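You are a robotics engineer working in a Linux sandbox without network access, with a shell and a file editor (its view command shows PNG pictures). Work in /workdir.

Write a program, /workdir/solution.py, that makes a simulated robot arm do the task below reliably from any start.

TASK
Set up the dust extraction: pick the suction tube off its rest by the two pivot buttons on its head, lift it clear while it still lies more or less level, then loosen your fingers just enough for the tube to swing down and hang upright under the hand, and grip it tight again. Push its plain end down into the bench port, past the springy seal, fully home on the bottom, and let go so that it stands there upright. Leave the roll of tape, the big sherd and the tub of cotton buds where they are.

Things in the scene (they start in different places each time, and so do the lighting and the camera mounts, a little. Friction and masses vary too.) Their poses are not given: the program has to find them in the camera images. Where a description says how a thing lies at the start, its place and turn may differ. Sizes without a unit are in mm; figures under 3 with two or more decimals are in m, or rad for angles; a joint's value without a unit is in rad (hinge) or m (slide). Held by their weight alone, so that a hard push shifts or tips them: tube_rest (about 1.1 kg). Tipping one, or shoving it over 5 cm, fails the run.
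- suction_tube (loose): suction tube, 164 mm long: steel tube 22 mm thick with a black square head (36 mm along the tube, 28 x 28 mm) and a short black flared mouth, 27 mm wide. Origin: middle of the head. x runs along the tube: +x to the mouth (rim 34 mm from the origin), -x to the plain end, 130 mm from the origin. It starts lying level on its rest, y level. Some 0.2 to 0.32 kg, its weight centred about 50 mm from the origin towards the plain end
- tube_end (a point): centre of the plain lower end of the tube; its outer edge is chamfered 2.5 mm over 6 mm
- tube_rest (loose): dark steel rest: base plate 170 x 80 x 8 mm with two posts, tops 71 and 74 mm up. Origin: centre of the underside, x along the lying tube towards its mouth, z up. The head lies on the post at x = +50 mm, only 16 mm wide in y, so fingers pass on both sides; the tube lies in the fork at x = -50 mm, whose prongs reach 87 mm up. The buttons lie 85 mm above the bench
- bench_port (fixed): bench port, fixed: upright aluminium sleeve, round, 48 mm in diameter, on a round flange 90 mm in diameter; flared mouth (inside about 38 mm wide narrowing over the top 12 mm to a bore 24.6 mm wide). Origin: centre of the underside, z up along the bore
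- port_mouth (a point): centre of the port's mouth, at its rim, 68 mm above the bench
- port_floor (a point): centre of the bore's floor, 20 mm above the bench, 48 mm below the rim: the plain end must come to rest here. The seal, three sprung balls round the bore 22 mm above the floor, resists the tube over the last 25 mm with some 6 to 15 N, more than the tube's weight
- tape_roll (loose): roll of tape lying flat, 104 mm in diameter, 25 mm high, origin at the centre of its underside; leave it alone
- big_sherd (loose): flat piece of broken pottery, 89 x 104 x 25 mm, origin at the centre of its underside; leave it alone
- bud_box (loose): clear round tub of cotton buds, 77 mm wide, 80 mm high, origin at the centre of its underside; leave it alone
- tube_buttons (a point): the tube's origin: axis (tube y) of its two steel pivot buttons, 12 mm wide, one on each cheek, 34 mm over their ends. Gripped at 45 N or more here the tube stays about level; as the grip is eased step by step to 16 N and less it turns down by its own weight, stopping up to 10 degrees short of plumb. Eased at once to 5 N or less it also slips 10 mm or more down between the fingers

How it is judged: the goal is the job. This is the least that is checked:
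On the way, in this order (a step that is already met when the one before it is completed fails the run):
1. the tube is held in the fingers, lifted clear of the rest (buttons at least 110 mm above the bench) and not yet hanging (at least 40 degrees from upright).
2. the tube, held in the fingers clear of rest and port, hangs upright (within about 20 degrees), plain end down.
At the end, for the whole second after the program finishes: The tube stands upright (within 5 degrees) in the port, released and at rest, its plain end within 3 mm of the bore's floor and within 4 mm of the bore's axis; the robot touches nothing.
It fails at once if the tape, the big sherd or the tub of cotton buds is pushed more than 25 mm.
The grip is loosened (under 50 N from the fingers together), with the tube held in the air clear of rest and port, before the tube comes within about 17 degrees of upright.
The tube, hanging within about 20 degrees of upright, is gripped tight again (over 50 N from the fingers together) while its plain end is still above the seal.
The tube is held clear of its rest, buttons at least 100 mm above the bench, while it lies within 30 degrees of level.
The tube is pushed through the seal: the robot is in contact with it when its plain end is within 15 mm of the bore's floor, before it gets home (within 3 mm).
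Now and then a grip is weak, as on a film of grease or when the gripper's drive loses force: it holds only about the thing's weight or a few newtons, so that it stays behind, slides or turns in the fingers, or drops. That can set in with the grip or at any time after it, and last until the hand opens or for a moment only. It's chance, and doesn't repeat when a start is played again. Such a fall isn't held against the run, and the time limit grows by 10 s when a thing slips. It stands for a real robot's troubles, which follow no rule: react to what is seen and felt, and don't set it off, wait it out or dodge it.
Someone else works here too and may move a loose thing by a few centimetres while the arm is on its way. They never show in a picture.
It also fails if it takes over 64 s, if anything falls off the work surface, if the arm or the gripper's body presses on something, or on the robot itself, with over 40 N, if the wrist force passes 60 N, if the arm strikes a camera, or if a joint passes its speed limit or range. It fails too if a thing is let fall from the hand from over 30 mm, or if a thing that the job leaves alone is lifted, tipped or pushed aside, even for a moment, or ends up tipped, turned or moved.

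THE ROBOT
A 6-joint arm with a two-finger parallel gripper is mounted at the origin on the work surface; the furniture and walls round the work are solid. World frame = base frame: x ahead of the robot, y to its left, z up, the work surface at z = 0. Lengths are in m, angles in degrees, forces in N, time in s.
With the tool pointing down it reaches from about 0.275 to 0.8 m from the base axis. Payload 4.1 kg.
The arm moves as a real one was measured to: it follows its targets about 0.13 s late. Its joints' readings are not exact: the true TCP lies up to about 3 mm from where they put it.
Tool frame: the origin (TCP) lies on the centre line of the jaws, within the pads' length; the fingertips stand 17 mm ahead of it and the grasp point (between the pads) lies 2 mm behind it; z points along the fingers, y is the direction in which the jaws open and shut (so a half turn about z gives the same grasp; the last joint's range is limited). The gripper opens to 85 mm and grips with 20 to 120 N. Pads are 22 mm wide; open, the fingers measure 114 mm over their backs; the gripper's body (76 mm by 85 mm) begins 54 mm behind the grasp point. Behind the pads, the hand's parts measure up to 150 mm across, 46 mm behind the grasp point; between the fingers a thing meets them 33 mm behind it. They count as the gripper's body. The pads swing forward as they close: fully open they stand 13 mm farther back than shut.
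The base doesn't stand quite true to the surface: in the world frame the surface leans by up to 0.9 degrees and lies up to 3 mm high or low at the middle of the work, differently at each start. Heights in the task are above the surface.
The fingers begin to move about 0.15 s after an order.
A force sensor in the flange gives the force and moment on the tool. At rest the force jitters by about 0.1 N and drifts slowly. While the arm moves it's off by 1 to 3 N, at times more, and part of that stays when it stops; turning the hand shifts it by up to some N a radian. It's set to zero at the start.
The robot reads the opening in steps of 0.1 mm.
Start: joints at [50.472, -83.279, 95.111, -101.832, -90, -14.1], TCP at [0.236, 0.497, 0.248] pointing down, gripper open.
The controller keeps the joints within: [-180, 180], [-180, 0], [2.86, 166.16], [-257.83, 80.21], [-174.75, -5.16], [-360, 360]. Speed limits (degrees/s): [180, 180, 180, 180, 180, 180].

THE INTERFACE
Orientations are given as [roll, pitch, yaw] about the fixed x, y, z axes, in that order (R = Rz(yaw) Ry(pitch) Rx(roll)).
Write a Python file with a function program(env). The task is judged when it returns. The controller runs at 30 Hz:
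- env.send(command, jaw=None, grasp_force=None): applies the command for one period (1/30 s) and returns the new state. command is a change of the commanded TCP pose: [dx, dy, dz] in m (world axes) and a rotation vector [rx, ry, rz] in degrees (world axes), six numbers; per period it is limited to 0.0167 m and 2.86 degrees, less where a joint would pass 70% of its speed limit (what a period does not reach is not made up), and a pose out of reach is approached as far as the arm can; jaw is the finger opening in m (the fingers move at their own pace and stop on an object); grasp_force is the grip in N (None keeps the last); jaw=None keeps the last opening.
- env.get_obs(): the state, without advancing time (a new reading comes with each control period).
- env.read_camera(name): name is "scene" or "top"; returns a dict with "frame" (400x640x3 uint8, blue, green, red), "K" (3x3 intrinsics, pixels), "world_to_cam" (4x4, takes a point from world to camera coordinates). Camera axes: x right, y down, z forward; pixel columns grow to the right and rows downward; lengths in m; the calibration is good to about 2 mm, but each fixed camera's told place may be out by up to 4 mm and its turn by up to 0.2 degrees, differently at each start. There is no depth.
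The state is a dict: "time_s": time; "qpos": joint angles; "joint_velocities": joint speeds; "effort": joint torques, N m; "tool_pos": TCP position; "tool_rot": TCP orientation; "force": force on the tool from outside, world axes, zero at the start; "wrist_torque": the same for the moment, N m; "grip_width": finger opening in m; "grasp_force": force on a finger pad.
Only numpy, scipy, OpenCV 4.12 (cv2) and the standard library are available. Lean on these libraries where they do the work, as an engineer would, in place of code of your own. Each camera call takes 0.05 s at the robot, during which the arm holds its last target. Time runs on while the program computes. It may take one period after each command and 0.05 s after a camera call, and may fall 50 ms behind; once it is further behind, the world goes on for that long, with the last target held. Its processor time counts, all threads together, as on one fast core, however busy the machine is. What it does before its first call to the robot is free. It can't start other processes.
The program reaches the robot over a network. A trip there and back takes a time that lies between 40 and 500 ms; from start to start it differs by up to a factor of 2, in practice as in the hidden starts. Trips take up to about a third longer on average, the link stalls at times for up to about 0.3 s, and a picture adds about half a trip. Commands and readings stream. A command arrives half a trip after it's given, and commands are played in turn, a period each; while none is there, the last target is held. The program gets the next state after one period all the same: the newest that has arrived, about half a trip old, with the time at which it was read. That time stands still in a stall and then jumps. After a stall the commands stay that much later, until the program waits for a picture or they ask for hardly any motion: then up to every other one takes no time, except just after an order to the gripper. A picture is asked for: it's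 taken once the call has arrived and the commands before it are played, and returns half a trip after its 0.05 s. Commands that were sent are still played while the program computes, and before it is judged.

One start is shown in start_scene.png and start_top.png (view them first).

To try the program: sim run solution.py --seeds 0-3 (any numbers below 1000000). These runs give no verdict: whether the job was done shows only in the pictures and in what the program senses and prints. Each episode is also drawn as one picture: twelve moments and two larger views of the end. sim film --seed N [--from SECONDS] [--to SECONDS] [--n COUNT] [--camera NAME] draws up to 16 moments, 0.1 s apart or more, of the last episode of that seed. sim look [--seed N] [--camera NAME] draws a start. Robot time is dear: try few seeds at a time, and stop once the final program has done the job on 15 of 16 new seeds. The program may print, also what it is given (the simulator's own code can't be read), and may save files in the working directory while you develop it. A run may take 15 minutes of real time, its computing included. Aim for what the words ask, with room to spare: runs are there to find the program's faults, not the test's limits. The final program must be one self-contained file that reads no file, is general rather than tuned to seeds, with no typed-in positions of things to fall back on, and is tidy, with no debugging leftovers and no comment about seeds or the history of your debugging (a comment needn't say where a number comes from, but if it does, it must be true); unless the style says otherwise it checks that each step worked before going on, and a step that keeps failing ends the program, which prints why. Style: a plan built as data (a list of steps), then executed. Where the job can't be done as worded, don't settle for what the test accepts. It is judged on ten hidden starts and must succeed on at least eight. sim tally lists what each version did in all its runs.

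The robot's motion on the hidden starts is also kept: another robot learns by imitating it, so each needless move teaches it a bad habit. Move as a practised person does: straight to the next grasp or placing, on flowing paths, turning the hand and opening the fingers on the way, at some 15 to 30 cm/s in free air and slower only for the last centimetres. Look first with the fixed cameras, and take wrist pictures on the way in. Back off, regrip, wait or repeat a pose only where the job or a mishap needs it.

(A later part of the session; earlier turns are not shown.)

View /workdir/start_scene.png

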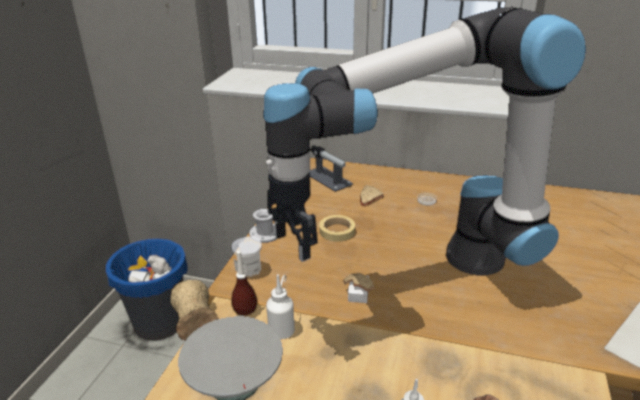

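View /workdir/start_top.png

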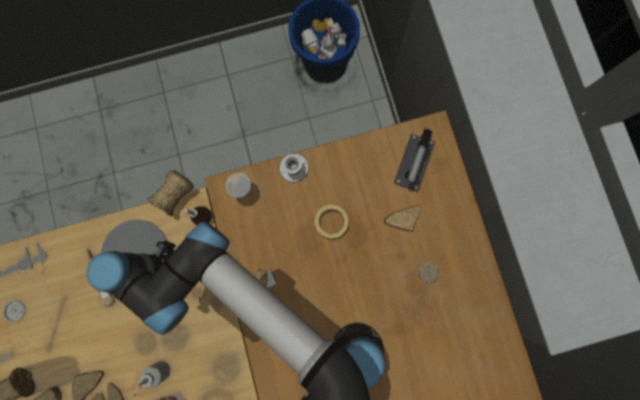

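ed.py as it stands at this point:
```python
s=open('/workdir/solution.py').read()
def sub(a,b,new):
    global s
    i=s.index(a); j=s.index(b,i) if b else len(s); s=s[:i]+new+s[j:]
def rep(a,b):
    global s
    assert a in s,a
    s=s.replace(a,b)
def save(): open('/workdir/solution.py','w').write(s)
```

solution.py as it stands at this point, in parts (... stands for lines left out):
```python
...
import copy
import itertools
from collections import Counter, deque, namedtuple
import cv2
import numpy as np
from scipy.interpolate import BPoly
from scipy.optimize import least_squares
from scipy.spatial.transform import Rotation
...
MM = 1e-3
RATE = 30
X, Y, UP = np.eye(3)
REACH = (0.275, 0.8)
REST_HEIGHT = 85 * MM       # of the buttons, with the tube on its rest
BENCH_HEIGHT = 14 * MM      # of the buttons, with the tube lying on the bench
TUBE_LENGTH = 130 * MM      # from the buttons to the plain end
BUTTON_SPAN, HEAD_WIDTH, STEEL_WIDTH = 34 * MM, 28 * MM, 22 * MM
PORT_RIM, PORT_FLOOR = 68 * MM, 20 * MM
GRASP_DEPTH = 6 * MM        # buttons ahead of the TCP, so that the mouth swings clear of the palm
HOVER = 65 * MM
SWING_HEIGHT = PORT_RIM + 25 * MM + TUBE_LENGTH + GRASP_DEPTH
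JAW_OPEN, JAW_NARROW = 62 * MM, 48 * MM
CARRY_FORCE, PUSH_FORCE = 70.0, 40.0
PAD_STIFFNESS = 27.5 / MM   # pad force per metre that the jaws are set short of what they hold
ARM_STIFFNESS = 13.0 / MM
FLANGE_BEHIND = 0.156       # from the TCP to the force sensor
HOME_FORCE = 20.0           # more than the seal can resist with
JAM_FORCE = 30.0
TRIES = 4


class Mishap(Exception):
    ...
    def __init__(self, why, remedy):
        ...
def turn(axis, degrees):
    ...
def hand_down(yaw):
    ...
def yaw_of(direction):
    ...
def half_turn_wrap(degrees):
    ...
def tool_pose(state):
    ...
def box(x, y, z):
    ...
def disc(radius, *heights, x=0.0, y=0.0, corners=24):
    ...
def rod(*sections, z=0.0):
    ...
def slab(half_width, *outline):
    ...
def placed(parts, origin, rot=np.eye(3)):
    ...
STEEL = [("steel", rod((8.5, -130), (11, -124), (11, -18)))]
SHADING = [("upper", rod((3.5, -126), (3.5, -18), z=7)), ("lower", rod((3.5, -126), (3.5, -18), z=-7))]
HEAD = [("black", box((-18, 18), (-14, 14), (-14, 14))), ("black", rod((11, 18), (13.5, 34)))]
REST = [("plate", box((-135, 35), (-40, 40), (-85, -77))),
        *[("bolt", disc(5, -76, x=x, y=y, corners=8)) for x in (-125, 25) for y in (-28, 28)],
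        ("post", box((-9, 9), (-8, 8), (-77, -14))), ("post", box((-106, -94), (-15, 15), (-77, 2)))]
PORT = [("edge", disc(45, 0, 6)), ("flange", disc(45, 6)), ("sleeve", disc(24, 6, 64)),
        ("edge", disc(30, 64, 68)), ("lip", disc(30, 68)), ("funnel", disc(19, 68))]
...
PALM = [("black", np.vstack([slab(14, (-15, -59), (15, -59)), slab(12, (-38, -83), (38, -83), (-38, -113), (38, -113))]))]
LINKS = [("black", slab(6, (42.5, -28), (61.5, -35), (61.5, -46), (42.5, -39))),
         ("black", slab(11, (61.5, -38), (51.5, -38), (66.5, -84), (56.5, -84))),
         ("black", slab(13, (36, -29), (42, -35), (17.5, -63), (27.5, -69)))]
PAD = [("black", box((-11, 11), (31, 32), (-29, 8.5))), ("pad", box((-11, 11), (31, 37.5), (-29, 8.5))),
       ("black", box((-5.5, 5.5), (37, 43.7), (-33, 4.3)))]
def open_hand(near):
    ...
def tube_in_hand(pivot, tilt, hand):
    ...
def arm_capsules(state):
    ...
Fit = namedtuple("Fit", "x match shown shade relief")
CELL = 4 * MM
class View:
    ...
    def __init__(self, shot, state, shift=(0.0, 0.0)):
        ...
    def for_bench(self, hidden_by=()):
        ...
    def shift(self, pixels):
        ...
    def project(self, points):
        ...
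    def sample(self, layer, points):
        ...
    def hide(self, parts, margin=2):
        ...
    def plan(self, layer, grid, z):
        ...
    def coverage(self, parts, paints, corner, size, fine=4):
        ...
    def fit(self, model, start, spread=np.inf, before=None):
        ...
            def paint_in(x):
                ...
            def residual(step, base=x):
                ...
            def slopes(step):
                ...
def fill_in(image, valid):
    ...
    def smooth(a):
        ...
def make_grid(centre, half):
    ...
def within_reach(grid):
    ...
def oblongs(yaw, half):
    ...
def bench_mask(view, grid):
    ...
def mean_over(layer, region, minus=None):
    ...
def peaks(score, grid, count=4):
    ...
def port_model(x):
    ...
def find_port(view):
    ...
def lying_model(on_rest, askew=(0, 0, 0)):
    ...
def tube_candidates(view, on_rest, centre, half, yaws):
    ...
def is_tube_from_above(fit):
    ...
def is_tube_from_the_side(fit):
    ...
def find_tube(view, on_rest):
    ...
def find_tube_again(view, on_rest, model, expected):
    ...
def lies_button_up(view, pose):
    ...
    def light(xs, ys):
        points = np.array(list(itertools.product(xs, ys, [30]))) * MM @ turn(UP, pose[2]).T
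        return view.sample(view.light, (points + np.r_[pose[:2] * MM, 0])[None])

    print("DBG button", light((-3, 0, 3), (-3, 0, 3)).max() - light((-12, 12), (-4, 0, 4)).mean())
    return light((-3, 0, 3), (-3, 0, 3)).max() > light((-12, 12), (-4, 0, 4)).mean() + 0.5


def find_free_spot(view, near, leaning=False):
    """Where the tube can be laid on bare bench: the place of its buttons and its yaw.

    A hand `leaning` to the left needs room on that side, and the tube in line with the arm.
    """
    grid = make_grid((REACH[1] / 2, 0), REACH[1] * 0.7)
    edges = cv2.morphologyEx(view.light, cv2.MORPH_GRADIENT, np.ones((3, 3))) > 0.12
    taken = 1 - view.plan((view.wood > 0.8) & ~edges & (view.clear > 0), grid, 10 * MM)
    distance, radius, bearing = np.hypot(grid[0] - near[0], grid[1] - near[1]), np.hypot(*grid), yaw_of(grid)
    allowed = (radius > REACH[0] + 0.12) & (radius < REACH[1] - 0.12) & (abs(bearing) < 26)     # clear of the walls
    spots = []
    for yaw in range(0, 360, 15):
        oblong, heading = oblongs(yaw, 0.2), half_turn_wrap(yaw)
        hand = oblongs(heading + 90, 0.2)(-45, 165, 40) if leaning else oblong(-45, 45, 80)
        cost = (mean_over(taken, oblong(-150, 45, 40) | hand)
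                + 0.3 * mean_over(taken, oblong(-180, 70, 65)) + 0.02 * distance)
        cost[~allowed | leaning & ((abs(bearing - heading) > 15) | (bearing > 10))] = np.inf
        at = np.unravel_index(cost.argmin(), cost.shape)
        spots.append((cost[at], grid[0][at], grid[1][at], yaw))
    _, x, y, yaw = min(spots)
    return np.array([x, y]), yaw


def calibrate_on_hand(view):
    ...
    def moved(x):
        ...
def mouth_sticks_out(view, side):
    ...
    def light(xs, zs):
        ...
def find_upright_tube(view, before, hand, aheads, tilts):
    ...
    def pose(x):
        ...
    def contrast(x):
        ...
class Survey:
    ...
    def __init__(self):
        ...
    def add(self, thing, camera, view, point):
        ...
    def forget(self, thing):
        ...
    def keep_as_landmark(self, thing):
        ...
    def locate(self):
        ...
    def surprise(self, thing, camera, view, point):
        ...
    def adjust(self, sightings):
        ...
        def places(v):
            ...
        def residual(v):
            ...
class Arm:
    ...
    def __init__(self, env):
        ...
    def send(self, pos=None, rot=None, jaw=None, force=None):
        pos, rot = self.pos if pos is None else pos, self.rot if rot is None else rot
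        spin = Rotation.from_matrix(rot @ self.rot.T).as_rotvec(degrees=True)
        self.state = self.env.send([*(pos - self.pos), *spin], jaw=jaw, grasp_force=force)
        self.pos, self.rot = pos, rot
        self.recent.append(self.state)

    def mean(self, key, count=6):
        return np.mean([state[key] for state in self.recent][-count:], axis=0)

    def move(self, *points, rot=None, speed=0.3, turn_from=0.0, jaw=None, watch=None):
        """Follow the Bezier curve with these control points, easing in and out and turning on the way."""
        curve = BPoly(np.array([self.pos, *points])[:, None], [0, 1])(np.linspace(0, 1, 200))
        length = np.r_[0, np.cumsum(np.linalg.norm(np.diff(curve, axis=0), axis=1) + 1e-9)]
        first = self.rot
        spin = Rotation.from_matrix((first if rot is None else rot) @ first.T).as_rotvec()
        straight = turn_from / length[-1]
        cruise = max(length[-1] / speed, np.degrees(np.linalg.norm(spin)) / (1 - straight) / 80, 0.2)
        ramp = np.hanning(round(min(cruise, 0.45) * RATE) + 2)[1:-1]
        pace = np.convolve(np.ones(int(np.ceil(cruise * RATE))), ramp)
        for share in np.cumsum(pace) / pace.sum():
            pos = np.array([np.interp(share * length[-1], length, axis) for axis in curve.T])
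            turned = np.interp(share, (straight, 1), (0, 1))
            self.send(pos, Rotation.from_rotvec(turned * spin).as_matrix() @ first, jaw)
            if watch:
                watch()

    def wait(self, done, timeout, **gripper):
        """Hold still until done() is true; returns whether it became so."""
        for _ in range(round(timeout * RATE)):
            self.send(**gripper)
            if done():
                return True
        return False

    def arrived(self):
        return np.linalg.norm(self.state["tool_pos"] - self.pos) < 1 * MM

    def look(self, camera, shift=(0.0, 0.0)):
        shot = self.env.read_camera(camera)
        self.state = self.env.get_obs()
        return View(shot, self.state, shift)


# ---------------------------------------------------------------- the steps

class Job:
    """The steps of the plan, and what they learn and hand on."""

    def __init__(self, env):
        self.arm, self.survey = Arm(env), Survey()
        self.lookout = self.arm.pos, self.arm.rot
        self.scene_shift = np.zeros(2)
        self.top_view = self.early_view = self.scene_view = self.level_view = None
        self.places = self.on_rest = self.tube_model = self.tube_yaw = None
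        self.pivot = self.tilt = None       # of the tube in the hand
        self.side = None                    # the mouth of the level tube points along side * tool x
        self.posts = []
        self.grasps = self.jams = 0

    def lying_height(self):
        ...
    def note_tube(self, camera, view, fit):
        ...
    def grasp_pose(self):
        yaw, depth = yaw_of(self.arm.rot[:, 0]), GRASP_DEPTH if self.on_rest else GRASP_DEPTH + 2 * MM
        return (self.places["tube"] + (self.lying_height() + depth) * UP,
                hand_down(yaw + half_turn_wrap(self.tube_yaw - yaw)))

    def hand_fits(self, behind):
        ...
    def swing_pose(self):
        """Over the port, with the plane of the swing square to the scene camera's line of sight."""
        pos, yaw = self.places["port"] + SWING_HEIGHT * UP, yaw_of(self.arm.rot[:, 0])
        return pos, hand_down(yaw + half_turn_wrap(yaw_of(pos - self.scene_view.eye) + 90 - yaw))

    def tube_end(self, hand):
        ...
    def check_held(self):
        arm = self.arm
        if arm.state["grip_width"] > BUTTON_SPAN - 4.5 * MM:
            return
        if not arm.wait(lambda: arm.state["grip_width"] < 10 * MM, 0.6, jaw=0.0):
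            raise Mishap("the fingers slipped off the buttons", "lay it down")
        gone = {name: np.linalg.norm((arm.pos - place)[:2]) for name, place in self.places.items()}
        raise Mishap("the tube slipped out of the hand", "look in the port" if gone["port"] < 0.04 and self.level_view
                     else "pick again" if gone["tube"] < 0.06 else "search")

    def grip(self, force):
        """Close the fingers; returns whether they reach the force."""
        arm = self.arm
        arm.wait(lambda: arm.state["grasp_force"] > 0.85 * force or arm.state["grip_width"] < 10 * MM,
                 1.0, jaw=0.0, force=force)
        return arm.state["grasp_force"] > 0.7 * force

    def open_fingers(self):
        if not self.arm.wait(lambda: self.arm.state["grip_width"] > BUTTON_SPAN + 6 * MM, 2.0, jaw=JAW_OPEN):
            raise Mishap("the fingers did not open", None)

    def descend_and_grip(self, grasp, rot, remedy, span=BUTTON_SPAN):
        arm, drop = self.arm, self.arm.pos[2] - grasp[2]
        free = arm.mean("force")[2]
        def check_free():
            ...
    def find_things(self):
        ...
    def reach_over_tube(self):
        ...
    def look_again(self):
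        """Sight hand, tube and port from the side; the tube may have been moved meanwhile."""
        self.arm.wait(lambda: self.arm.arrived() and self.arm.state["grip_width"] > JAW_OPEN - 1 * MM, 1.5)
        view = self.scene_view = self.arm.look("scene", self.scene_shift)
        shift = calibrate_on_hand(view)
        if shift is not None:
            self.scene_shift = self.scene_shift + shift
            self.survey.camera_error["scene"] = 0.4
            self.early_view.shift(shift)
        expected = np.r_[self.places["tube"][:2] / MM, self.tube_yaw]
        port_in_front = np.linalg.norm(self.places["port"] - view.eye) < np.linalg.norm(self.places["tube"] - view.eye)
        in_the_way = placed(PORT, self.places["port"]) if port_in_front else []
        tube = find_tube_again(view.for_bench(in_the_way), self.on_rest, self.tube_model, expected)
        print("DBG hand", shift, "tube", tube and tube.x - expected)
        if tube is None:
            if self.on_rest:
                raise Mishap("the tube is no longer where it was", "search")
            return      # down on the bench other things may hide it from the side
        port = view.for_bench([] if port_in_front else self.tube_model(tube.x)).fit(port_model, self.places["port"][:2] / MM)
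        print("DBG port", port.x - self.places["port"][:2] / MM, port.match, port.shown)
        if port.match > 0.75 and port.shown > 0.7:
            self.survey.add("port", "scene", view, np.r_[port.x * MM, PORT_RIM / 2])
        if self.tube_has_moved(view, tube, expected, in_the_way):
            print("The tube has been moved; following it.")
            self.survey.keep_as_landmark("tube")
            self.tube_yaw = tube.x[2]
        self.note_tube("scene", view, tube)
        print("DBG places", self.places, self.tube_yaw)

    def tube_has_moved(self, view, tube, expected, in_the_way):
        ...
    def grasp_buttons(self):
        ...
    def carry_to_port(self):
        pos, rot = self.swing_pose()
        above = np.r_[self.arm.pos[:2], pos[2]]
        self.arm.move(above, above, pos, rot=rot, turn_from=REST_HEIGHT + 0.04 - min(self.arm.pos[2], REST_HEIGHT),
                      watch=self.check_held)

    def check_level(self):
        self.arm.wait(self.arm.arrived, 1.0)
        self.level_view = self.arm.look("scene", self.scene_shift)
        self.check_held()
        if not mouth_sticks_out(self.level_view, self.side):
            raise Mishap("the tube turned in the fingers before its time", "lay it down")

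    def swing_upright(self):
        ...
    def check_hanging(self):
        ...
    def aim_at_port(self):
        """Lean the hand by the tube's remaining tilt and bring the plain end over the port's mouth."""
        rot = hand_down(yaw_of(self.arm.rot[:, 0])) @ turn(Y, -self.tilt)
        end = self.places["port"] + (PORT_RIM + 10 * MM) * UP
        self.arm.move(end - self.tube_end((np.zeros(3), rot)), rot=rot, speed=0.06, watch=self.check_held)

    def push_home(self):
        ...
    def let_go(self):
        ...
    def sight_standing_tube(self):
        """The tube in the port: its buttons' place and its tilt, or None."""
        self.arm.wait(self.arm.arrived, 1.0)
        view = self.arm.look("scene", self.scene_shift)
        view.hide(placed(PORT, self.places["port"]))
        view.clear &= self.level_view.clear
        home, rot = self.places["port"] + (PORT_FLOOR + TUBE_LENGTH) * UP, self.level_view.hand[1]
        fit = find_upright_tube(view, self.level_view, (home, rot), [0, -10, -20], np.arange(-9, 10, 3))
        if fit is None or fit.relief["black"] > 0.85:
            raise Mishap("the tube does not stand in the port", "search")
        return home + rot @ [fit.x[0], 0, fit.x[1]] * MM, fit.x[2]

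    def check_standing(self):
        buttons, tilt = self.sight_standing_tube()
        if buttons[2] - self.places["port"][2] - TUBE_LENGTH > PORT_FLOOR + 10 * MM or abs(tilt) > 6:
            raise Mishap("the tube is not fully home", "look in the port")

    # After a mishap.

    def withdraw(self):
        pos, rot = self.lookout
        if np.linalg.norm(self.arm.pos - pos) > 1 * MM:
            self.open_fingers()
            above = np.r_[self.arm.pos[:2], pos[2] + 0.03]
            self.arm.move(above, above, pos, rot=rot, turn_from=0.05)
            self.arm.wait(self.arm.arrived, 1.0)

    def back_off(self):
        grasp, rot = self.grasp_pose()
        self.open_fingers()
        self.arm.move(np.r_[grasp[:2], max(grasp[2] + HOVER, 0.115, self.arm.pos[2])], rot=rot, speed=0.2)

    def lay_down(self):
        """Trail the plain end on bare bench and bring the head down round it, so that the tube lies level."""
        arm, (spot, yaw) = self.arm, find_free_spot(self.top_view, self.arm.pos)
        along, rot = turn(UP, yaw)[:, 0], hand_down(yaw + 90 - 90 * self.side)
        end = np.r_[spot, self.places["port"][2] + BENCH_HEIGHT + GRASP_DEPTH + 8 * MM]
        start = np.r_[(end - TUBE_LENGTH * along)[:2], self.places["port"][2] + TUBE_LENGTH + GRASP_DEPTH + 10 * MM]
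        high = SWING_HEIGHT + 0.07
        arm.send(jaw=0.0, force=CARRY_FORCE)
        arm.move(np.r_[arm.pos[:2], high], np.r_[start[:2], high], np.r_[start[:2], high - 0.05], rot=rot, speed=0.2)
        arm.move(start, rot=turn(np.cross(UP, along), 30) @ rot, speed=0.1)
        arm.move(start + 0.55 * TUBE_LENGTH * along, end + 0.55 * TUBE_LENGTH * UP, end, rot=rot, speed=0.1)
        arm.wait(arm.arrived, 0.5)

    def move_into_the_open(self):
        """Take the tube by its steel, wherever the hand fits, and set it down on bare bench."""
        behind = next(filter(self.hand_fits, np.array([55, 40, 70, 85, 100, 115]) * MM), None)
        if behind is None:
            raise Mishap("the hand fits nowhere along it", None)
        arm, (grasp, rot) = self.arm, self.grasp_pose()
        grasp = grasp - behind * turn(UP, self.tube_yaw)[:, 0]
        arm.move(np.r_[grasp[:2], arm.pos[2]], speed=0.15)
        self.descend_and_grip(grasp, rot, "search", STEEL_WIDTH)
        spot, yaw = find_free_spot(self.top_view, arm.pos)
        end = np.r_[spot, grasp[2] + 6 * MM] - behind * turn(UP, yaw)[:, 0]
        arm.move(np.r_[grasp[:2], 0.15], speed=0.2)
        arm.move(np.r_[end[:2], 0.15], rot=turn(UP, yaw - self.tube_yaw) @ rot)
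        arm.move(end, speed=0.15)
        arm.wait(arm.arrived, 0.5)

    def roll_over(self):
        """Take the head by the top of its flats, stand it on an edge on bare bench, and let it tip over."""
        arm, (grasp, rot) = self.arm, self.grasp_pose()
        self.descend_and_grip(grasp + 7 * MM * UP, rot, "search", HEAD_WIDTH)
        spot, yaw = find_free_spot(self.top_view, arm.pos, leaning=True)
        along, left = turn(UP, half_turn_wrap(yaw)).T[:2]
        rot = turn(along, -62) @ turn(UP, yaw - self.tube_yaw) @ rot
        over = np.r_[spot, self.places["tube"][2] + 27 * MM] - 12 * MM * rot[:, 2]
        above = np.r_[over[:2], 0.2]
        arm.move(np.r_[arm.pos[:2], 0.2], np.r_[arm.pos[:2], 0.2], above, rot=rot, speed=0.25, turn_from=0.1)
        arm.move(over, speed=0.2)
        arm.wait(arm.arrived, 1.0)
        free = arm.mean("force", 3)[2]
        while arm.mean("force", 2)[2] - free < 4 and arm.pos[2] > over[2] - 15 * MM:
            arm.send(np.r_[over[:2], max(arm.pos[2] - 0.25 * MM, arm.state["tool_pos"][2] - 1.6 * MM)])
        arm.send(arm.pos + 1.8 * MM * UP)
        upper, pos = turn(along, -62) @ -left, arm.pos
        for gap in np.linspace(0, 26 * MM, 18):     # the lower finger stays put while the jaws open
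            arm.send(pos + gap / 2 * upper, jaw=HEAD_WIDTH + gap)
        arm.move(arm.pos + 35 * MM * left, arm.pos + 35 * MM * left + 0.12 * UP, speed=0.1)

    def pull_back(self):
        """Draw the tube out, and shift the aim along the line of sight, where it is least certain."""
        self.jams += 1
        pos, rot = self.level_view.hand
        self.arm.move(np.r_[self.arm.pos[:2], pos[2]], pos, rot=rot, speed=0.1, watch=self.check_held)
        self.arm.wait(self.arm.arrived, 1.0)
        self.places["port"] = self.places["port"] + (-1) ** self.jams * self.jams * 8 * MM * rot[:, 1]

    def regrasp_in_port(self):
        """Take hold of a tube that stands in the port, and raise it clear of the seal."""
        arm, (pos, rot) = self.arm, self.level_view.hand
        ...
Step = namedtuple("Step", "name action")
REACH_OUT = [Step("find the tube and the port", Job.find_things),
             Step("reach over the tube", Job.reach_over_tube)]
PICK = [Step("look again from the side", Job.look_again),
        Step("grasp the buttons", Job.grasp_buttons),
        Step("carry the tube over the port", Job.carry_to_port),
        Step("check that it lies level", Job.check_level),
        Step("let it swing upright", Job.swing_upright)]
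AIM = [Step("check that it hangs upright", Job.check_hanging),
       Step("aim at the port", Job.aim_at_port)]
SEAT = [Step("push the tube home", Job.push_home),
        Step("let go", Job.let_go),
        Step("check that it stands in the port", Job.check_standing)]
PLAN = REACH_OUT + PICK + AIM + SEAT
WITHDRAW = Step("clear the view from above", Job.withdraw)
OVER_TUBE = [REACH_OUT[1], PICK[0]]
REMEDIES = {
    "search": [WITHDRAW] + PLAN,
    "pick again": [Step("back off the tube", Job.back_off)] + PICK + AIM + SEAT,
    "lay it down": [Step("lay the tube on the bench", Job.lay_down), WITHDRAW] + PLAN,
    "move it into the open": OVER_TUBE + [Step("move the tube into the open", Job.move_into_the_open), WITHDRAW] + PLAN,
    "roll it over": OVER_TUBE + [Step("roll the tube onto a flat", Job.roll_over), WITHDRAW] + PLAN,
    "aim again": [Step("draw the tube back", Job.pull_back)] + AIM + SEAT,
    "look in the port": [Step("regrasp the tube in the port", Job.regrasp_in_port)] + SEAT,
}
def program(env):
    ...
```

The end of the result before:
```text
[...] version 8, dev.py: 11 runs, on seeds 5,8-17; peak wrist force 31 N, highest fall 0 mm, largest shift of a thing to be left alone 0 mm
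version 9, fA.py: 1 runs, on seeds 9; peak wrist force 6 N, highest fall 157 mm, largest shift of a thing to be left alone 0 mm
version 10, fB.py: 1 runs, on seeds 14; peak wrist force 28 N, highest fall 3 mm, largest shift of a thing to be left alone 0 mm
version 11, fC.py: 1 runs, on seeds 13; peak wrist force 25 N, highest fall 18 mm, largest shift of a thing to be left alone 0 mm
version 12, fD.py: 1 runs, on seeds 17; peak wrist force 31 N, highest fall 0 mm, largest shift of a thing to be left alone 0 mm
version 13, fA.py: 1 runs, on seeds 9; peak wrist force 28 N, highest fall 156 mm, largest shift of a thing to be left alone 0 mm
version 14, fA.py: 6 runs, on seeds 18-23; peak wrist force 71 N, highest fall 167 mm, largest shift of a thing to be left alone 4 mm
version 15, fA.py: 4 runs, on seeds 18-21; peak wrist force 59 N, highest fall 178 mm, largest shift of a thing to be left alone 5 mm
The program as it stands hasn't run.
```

```bash
cd /workdir && cp solution.py solution_dbg_v15.py && cat > e1.py <<'EOF'
from ed import *
import ed,re
# ---- arm: bounded wrist speed, settle()
rep('''        cruise = max(length[-1] / speed, np.degrees(np.linalg.norm(spin)) / (1 - straight) / 80, 0.2)
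''','''        wrist = np.degrees(np.linalg.norm(spin - np.radians(yaw_of(curve[-1]) - yaw_of(curve[0])) * UP))
        turning = max(np.degrees(np.linalg.norm(spin)) / HAND_TURN_RATE, wrist / WRIST_TURN_RATE)
        cruise = max(length[-1] / speed, turning / (1 - straight), 0.2)
''')
rep('''FLANGE_BEHIND =''','''HAND_TURN_RATE, WRIST_TURN_RATE = 80.0, 95.0    # degrees/s, within what the controller passes on
FLANGE_BEHIND =''')
sub('    def arrived(self):','    def look(self','''    def arrived(self):
        return np.linalg.norm(self.state["tool_pos"] - self.pos) < 1 * MM

    def settle(self):
        """Wait until the arm is at its target, making up for what the controller may have cut off."""
        if self.wait(self.arrived, 1.5):
            return
        pos, rot = self.pos, self.rot
        self.pos, self.rot = tool_pose(self.state)
        if np.linalg.norm(self.state["force"]) < 15:
            self.move(pos, rot=rot, speed=0.1)
            if self.wait(self.arrived, 1.5):
                return
        raise Mishap("the arm does not get to its target", None)

''')
rep('''        self.arm.wait(lambda: self.arm.arrived() and self.arm.state["grip_width"] > JAW_OPEN - 1 * MM, 1.5)
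''','''        self.arm.settle()
        if self.arm.state["grip_width"] < JAW_OPEN - 1 * MM:
            self.open_fingers(JAW_OPEN - 1 * MM)
''')
rep('''    def open_fingers(self):
        if not self.arm.wait(lambda: self.arm.state["grip_width"] > BUTTON_SPAN + 6 * MM, 2.0, jaw=JAW_OPEN):''',
'''    def open_fingers(self, beyond=BUTTON_SPAN + 6 * MM):
        if not self.arm.wait(lambda: self.arm.state["grip_width"] > beyond, 2.0, jaw=JAW_OPEN):''')
rep('self.arm.wait(self.arm.arrived, 1.0)','self.arm.settle()')
rep('''watch=self.check_held)
        arm.wait(arm.arrived, 1.0)''','''watch=self.check_held)
        arm.settle()''')
# ---- free spot: at most a quarter turn
rep('''def find_free_spot(view, near, leaning=False):
    """Where the tube can be laid on bare bench: the place of its buttons and its yaw.
''','''def find_free_spot(view, near, facing, leaning=False):
    """Where the tube can be laid on bare bench: its buttons' place, and its yaw within 90 degrees of `facing`.
''')
rep('for yaw in range(0, 360, 15):','for yaw in facing + np.arange(-90, 91, 15):')
sub('    def withdraw(self):','    def back_off','''    def withdraw(self):
        arm = self.arm
        if np.linalg.norm(arm.pos - self.lookout) > 1 * MM:
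            self.open_fingers()
            above = np.r_[arm.pos[:2], self.lookout[2] + 0.03]
            arm.move(above, above, self.lookout, rot=hand_down(arm.yaw()), turn_from=0.05)
            arm.settle()

''')
rep('self.lookout = self.arm.pos, self.arm.rot','self.lookout = self.arm.pos')
rep('''    def mean(self, key''','''    def yaw(self):
        return yaw_of(self.rot[:, 0])

    def mean(self, key''')
rep('yaw_of(self.arm.rot[:, 0])','self.arm.yaw()')
rep('''        arm, (spot, yaw) = self.arm, find_free_spot(self.top_view, self.arm.pos)
''','''        arm = self.arm
        spot, yaw = find_free_spot(self.top_view, arm.pos, yaw_of(self.side * arm.rot[:, 0]))
''')
rep('find_free_spot(self.top_view, arm.pos)\n','find_free_spot(self.top_view, arm.pos, self.tube_yaw)\n')
sub('    def roll_over(self):','    def pull_back','''    def roll_over(self):
        """Take the head by the top of its flats, stand it on an edge on bare bench, and let it tip over."""
        arm, (grasp, rot) = self.arm, self.grasp_pose()
        self.descend_and_grip(grasp + 13 * MM * UP, rot, "search", HEAD_WIDTH)
        spot, yaw = find_free_spot(self.top_view, arm.pos, self.tube_yaw, leaning=True)
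        along, left = turn(UP, half_turn_wrap(yaw)).T[:2]
        upright, lean = turn(UP, yaw - self.tube_yaw) @ rot, turn(along, -58)
        over = np.r_[spot, self.places["tube"][2] + 28 * MM] + 18 * MM * lean[:, 2]
        lifted = np.r_[arm.pos[:2], 0.2]
        arm.move(lifted, lifted, np.r_[over[:2], 0.2], rot=upright, speed=0.25, turn_from=0.1)
        arm.move(over + 40 * MM * UP, rot=lean @ upright, speed=0.1)
        arm.settle()
        arm.move(over, speed=0.1)
        arm.settle()
        free = arm.mean("force", 3)[2]
        for _ in range(3 * RATE):
            arm.send(np.r_[over[:2], max(arm.pos[2] - 0.25 * MM, arm.state["tool_pos"][2] - 1.6 * MM)])
            if arm.mean("force", 2)[2] - free > 4:
                break
        arm.send(arm.pos + 1.3 * MM * UP)
        pos = arm.pos
        for gap in np.linspace(0, 26 * MM, 18):     # the lower finger stays put while the jaws open
            arm.send(pos - gap / 2 * lean @ left, jaw=HEAD_WIDTH + gap)
        aside = arm.pos + 35 * MM * left
        arm.move(aside, aside + 0.12 * UP, rot=upright, speed=0.1, turn_from=0.06)

''')
save()
EOF
python e1.py && mk(){ (cat solution.py wrap.py; echo "FT=$2"; cat fault.py) > $1.py; } && mk fA "('carry_to_port',30,.045,9)" && sim run fA.py --seeds 19-20 2>&1 | cut -c1-220
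```

```text
seed 19: ran (16.98 s, 2.12 s of it while the program computed)
  peaks (forces smoothed over 0.04 s; joint_speed as a share of its limit): {'wrist_N': 6.18, 'joint_speed': 0.42}
  printed:
    DBG top True <[543.6 -90.9 325.3] m0.98 s1.00 pl23/0.52 st52/1.19 bl11/0.26>
    DBG fit <[538.6 -92.8 324.3] m0.97 s1.00 pl17/0.47 st34/0.65 bl23/0.43>
    DBG hand [ 0.2416 -0.1707] tube [-4.916  -1.9126 -1.0013]
    DBG port [-2.61   -4.2183] 0.9786008250872027 1.0
    DBG early <[540.1 -94.5 324.5] m0.97 s0.98 pl28/0.48 st60/1.06 bl29/0.51>
    DBG misfit 0.46459798145181574
    DBG places {'port': array([0.4366, 0.1341, 0.0007]), 'tube': array([ 0.5399, -0.0932,  0.0001])} 325.29286643579553
    FAULT
    Could not check that it lies level: the tube slipped out of the hand.
    DBG upright <[-18.4   5.8  19.4] m0.12 s0.60 st27/0.55 bl134/1.01> 2.431966
    Could not regrasp the tube in the port: the tube does not stand in the port.
    DBG top False <[501.2  21.  341.5] m0.95 s1.00 st54/1.32 bl20/0.47>
    Could not find the tube and the port: it lies too near the port or the rest for the hand.
    DBG fit <[499.3  15.  338.4] m0.91 s0.75 st36/1.33 bl16/0.43>
    DBG hand [ 0.049  -0.1267] tube [ 0.8023 -3.6689 -3.0568]
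    DBG port [0. 0.] 0.9577341649454612 1.0
    DBG early <[499.4  15.3 338.9] m0.84 s0.60 st61/1.28 bl33/0.99>
    DBG misfit 1.285890025204087
    DBG places {'port': array([0.4369, 0.1343, 0.0005]), 'tube': array([0.498 , 0.0183, 0.0008])} 341.4968535403604
    Could not move the tube into the open: the hand fits nowhere along it.
    Giving up.
    LOG 1799215978272274545
seed 20: ran (45.23 s, 3.24 s of it while the program computed)
  peaks (forces smoothed over 0.04 s; joint_speed as a share of its limit): {'wrist_N': 30.81, 'joint_speed': 0.43}
  printed:
    DBG top True <[ 559.9 -216.4    1.3] m0.97 s1.00 pl21/0.61 st48/1.30 bl13/0.34>
    DBG fit <[ 563.2 -215.6    1.2] m0.98 s1.00 pl36/0.63 st53/1.07 bl19/0.40>
    DBG hand [ 1.4493 -1.0038] tube [ 3.3012  0.8106 -0.1766]
    DBG port [3.9382 5.6225] 0.9425470027167632 1.0
    DBG early <[ 563.2 -215.7    1.1] m0.98 s1.00 pl38/0.63 st54/1.06 bl20/0.40>
    DBG misfit 0.10544089047097316
    DBG places {'port': array([ 0.4482,  0.2118, -0.0013]), 'tube': array([ 0.5621, -0.2138,  0.0006])} 1.3475826714905619
    FAULT
    Could not carry the tube over the port: the tube slipped out of the hand.
    DBG top False <[490.7  29.7  35. ] m0.93 s1.00 st51/1.50 bl14/0.46>
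    DBG button 1.211344
    Could not find the tube and the port: it has rolled onto a button.
    DBG fit <[493.8  31.1  32.4] m0.90 s1.00 st68/1.24 bl16/0.28>
    DBG hand [ 0.0375 -0.2955] tube [-0.6903 -1.9145 -2.5814]
    DBG port [-1.6947  2.9428] 0.9439335803136149 1.0
    DBG early <[494.2  31.5  32.6] m0.88 s0.76 st69/1.23 bl16/0.28>
    DBG misfit 0.6335441107594013
    DBG places {'port': array([ 0.4475,  0.2119, -0.0012]), 'tube': array([ 0.493 ,  0.0322, -0.0002])} 35.018593552264804
    DBG top False <[592.2 -59.3   8.2] m0.95 s1.00 st54/1.88 bl9/0.29>
    DBG button 0.02045679
    DBG fit <[593.2 -54.6   5.6] m0.96 s1.00 st57/1.05 bl19/0.34>
    DBG hand [-0.0053  0.0011] tube [-2.4346  1.2596 -2.6114]
    DBG port [-0.83    2.4637] 0.9546154644853397 1.0
    DBG early <[592.3 -59.9   2.2] m0.94 s0.47 st58/1.05 bl4/0.07>
    DBG misfit 4.6921194012465985
    DBG places {'port': array([ 0.4476,  0.2121, -0.0013]), 'tube': array([ 0.5943, -0.0563, -0.0007])} 8.228987417816976
    DBG mouth -1.109354
    DBG onset 17.462978661060333 3.4017778543388966
    DBG upright <[-2.7  2.8 -8.1] m0.98 s0.47 st102/0.66 bl-1/-0.01> 39.981174
    DBG home 0.0024306247763794184 22.869233265178803 [-0.0019  0.0047  0.0224]
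    DBG upright <[ 2.2  2.3 -1. ] m0.95 s0.55 st94/0.61 bl48/0.32> 33.003365
    The tube stands in the port.
    LOG 1799215997272009035
seed 19 drawn, picture: /workdir/pics/film_64_19.png
seed 20 drawn, picture: /workdir/pics/film_64_20.png
2 run
```

View /workdir/pics/film_64_19.png

View /workdir/pics/film_64_20.png

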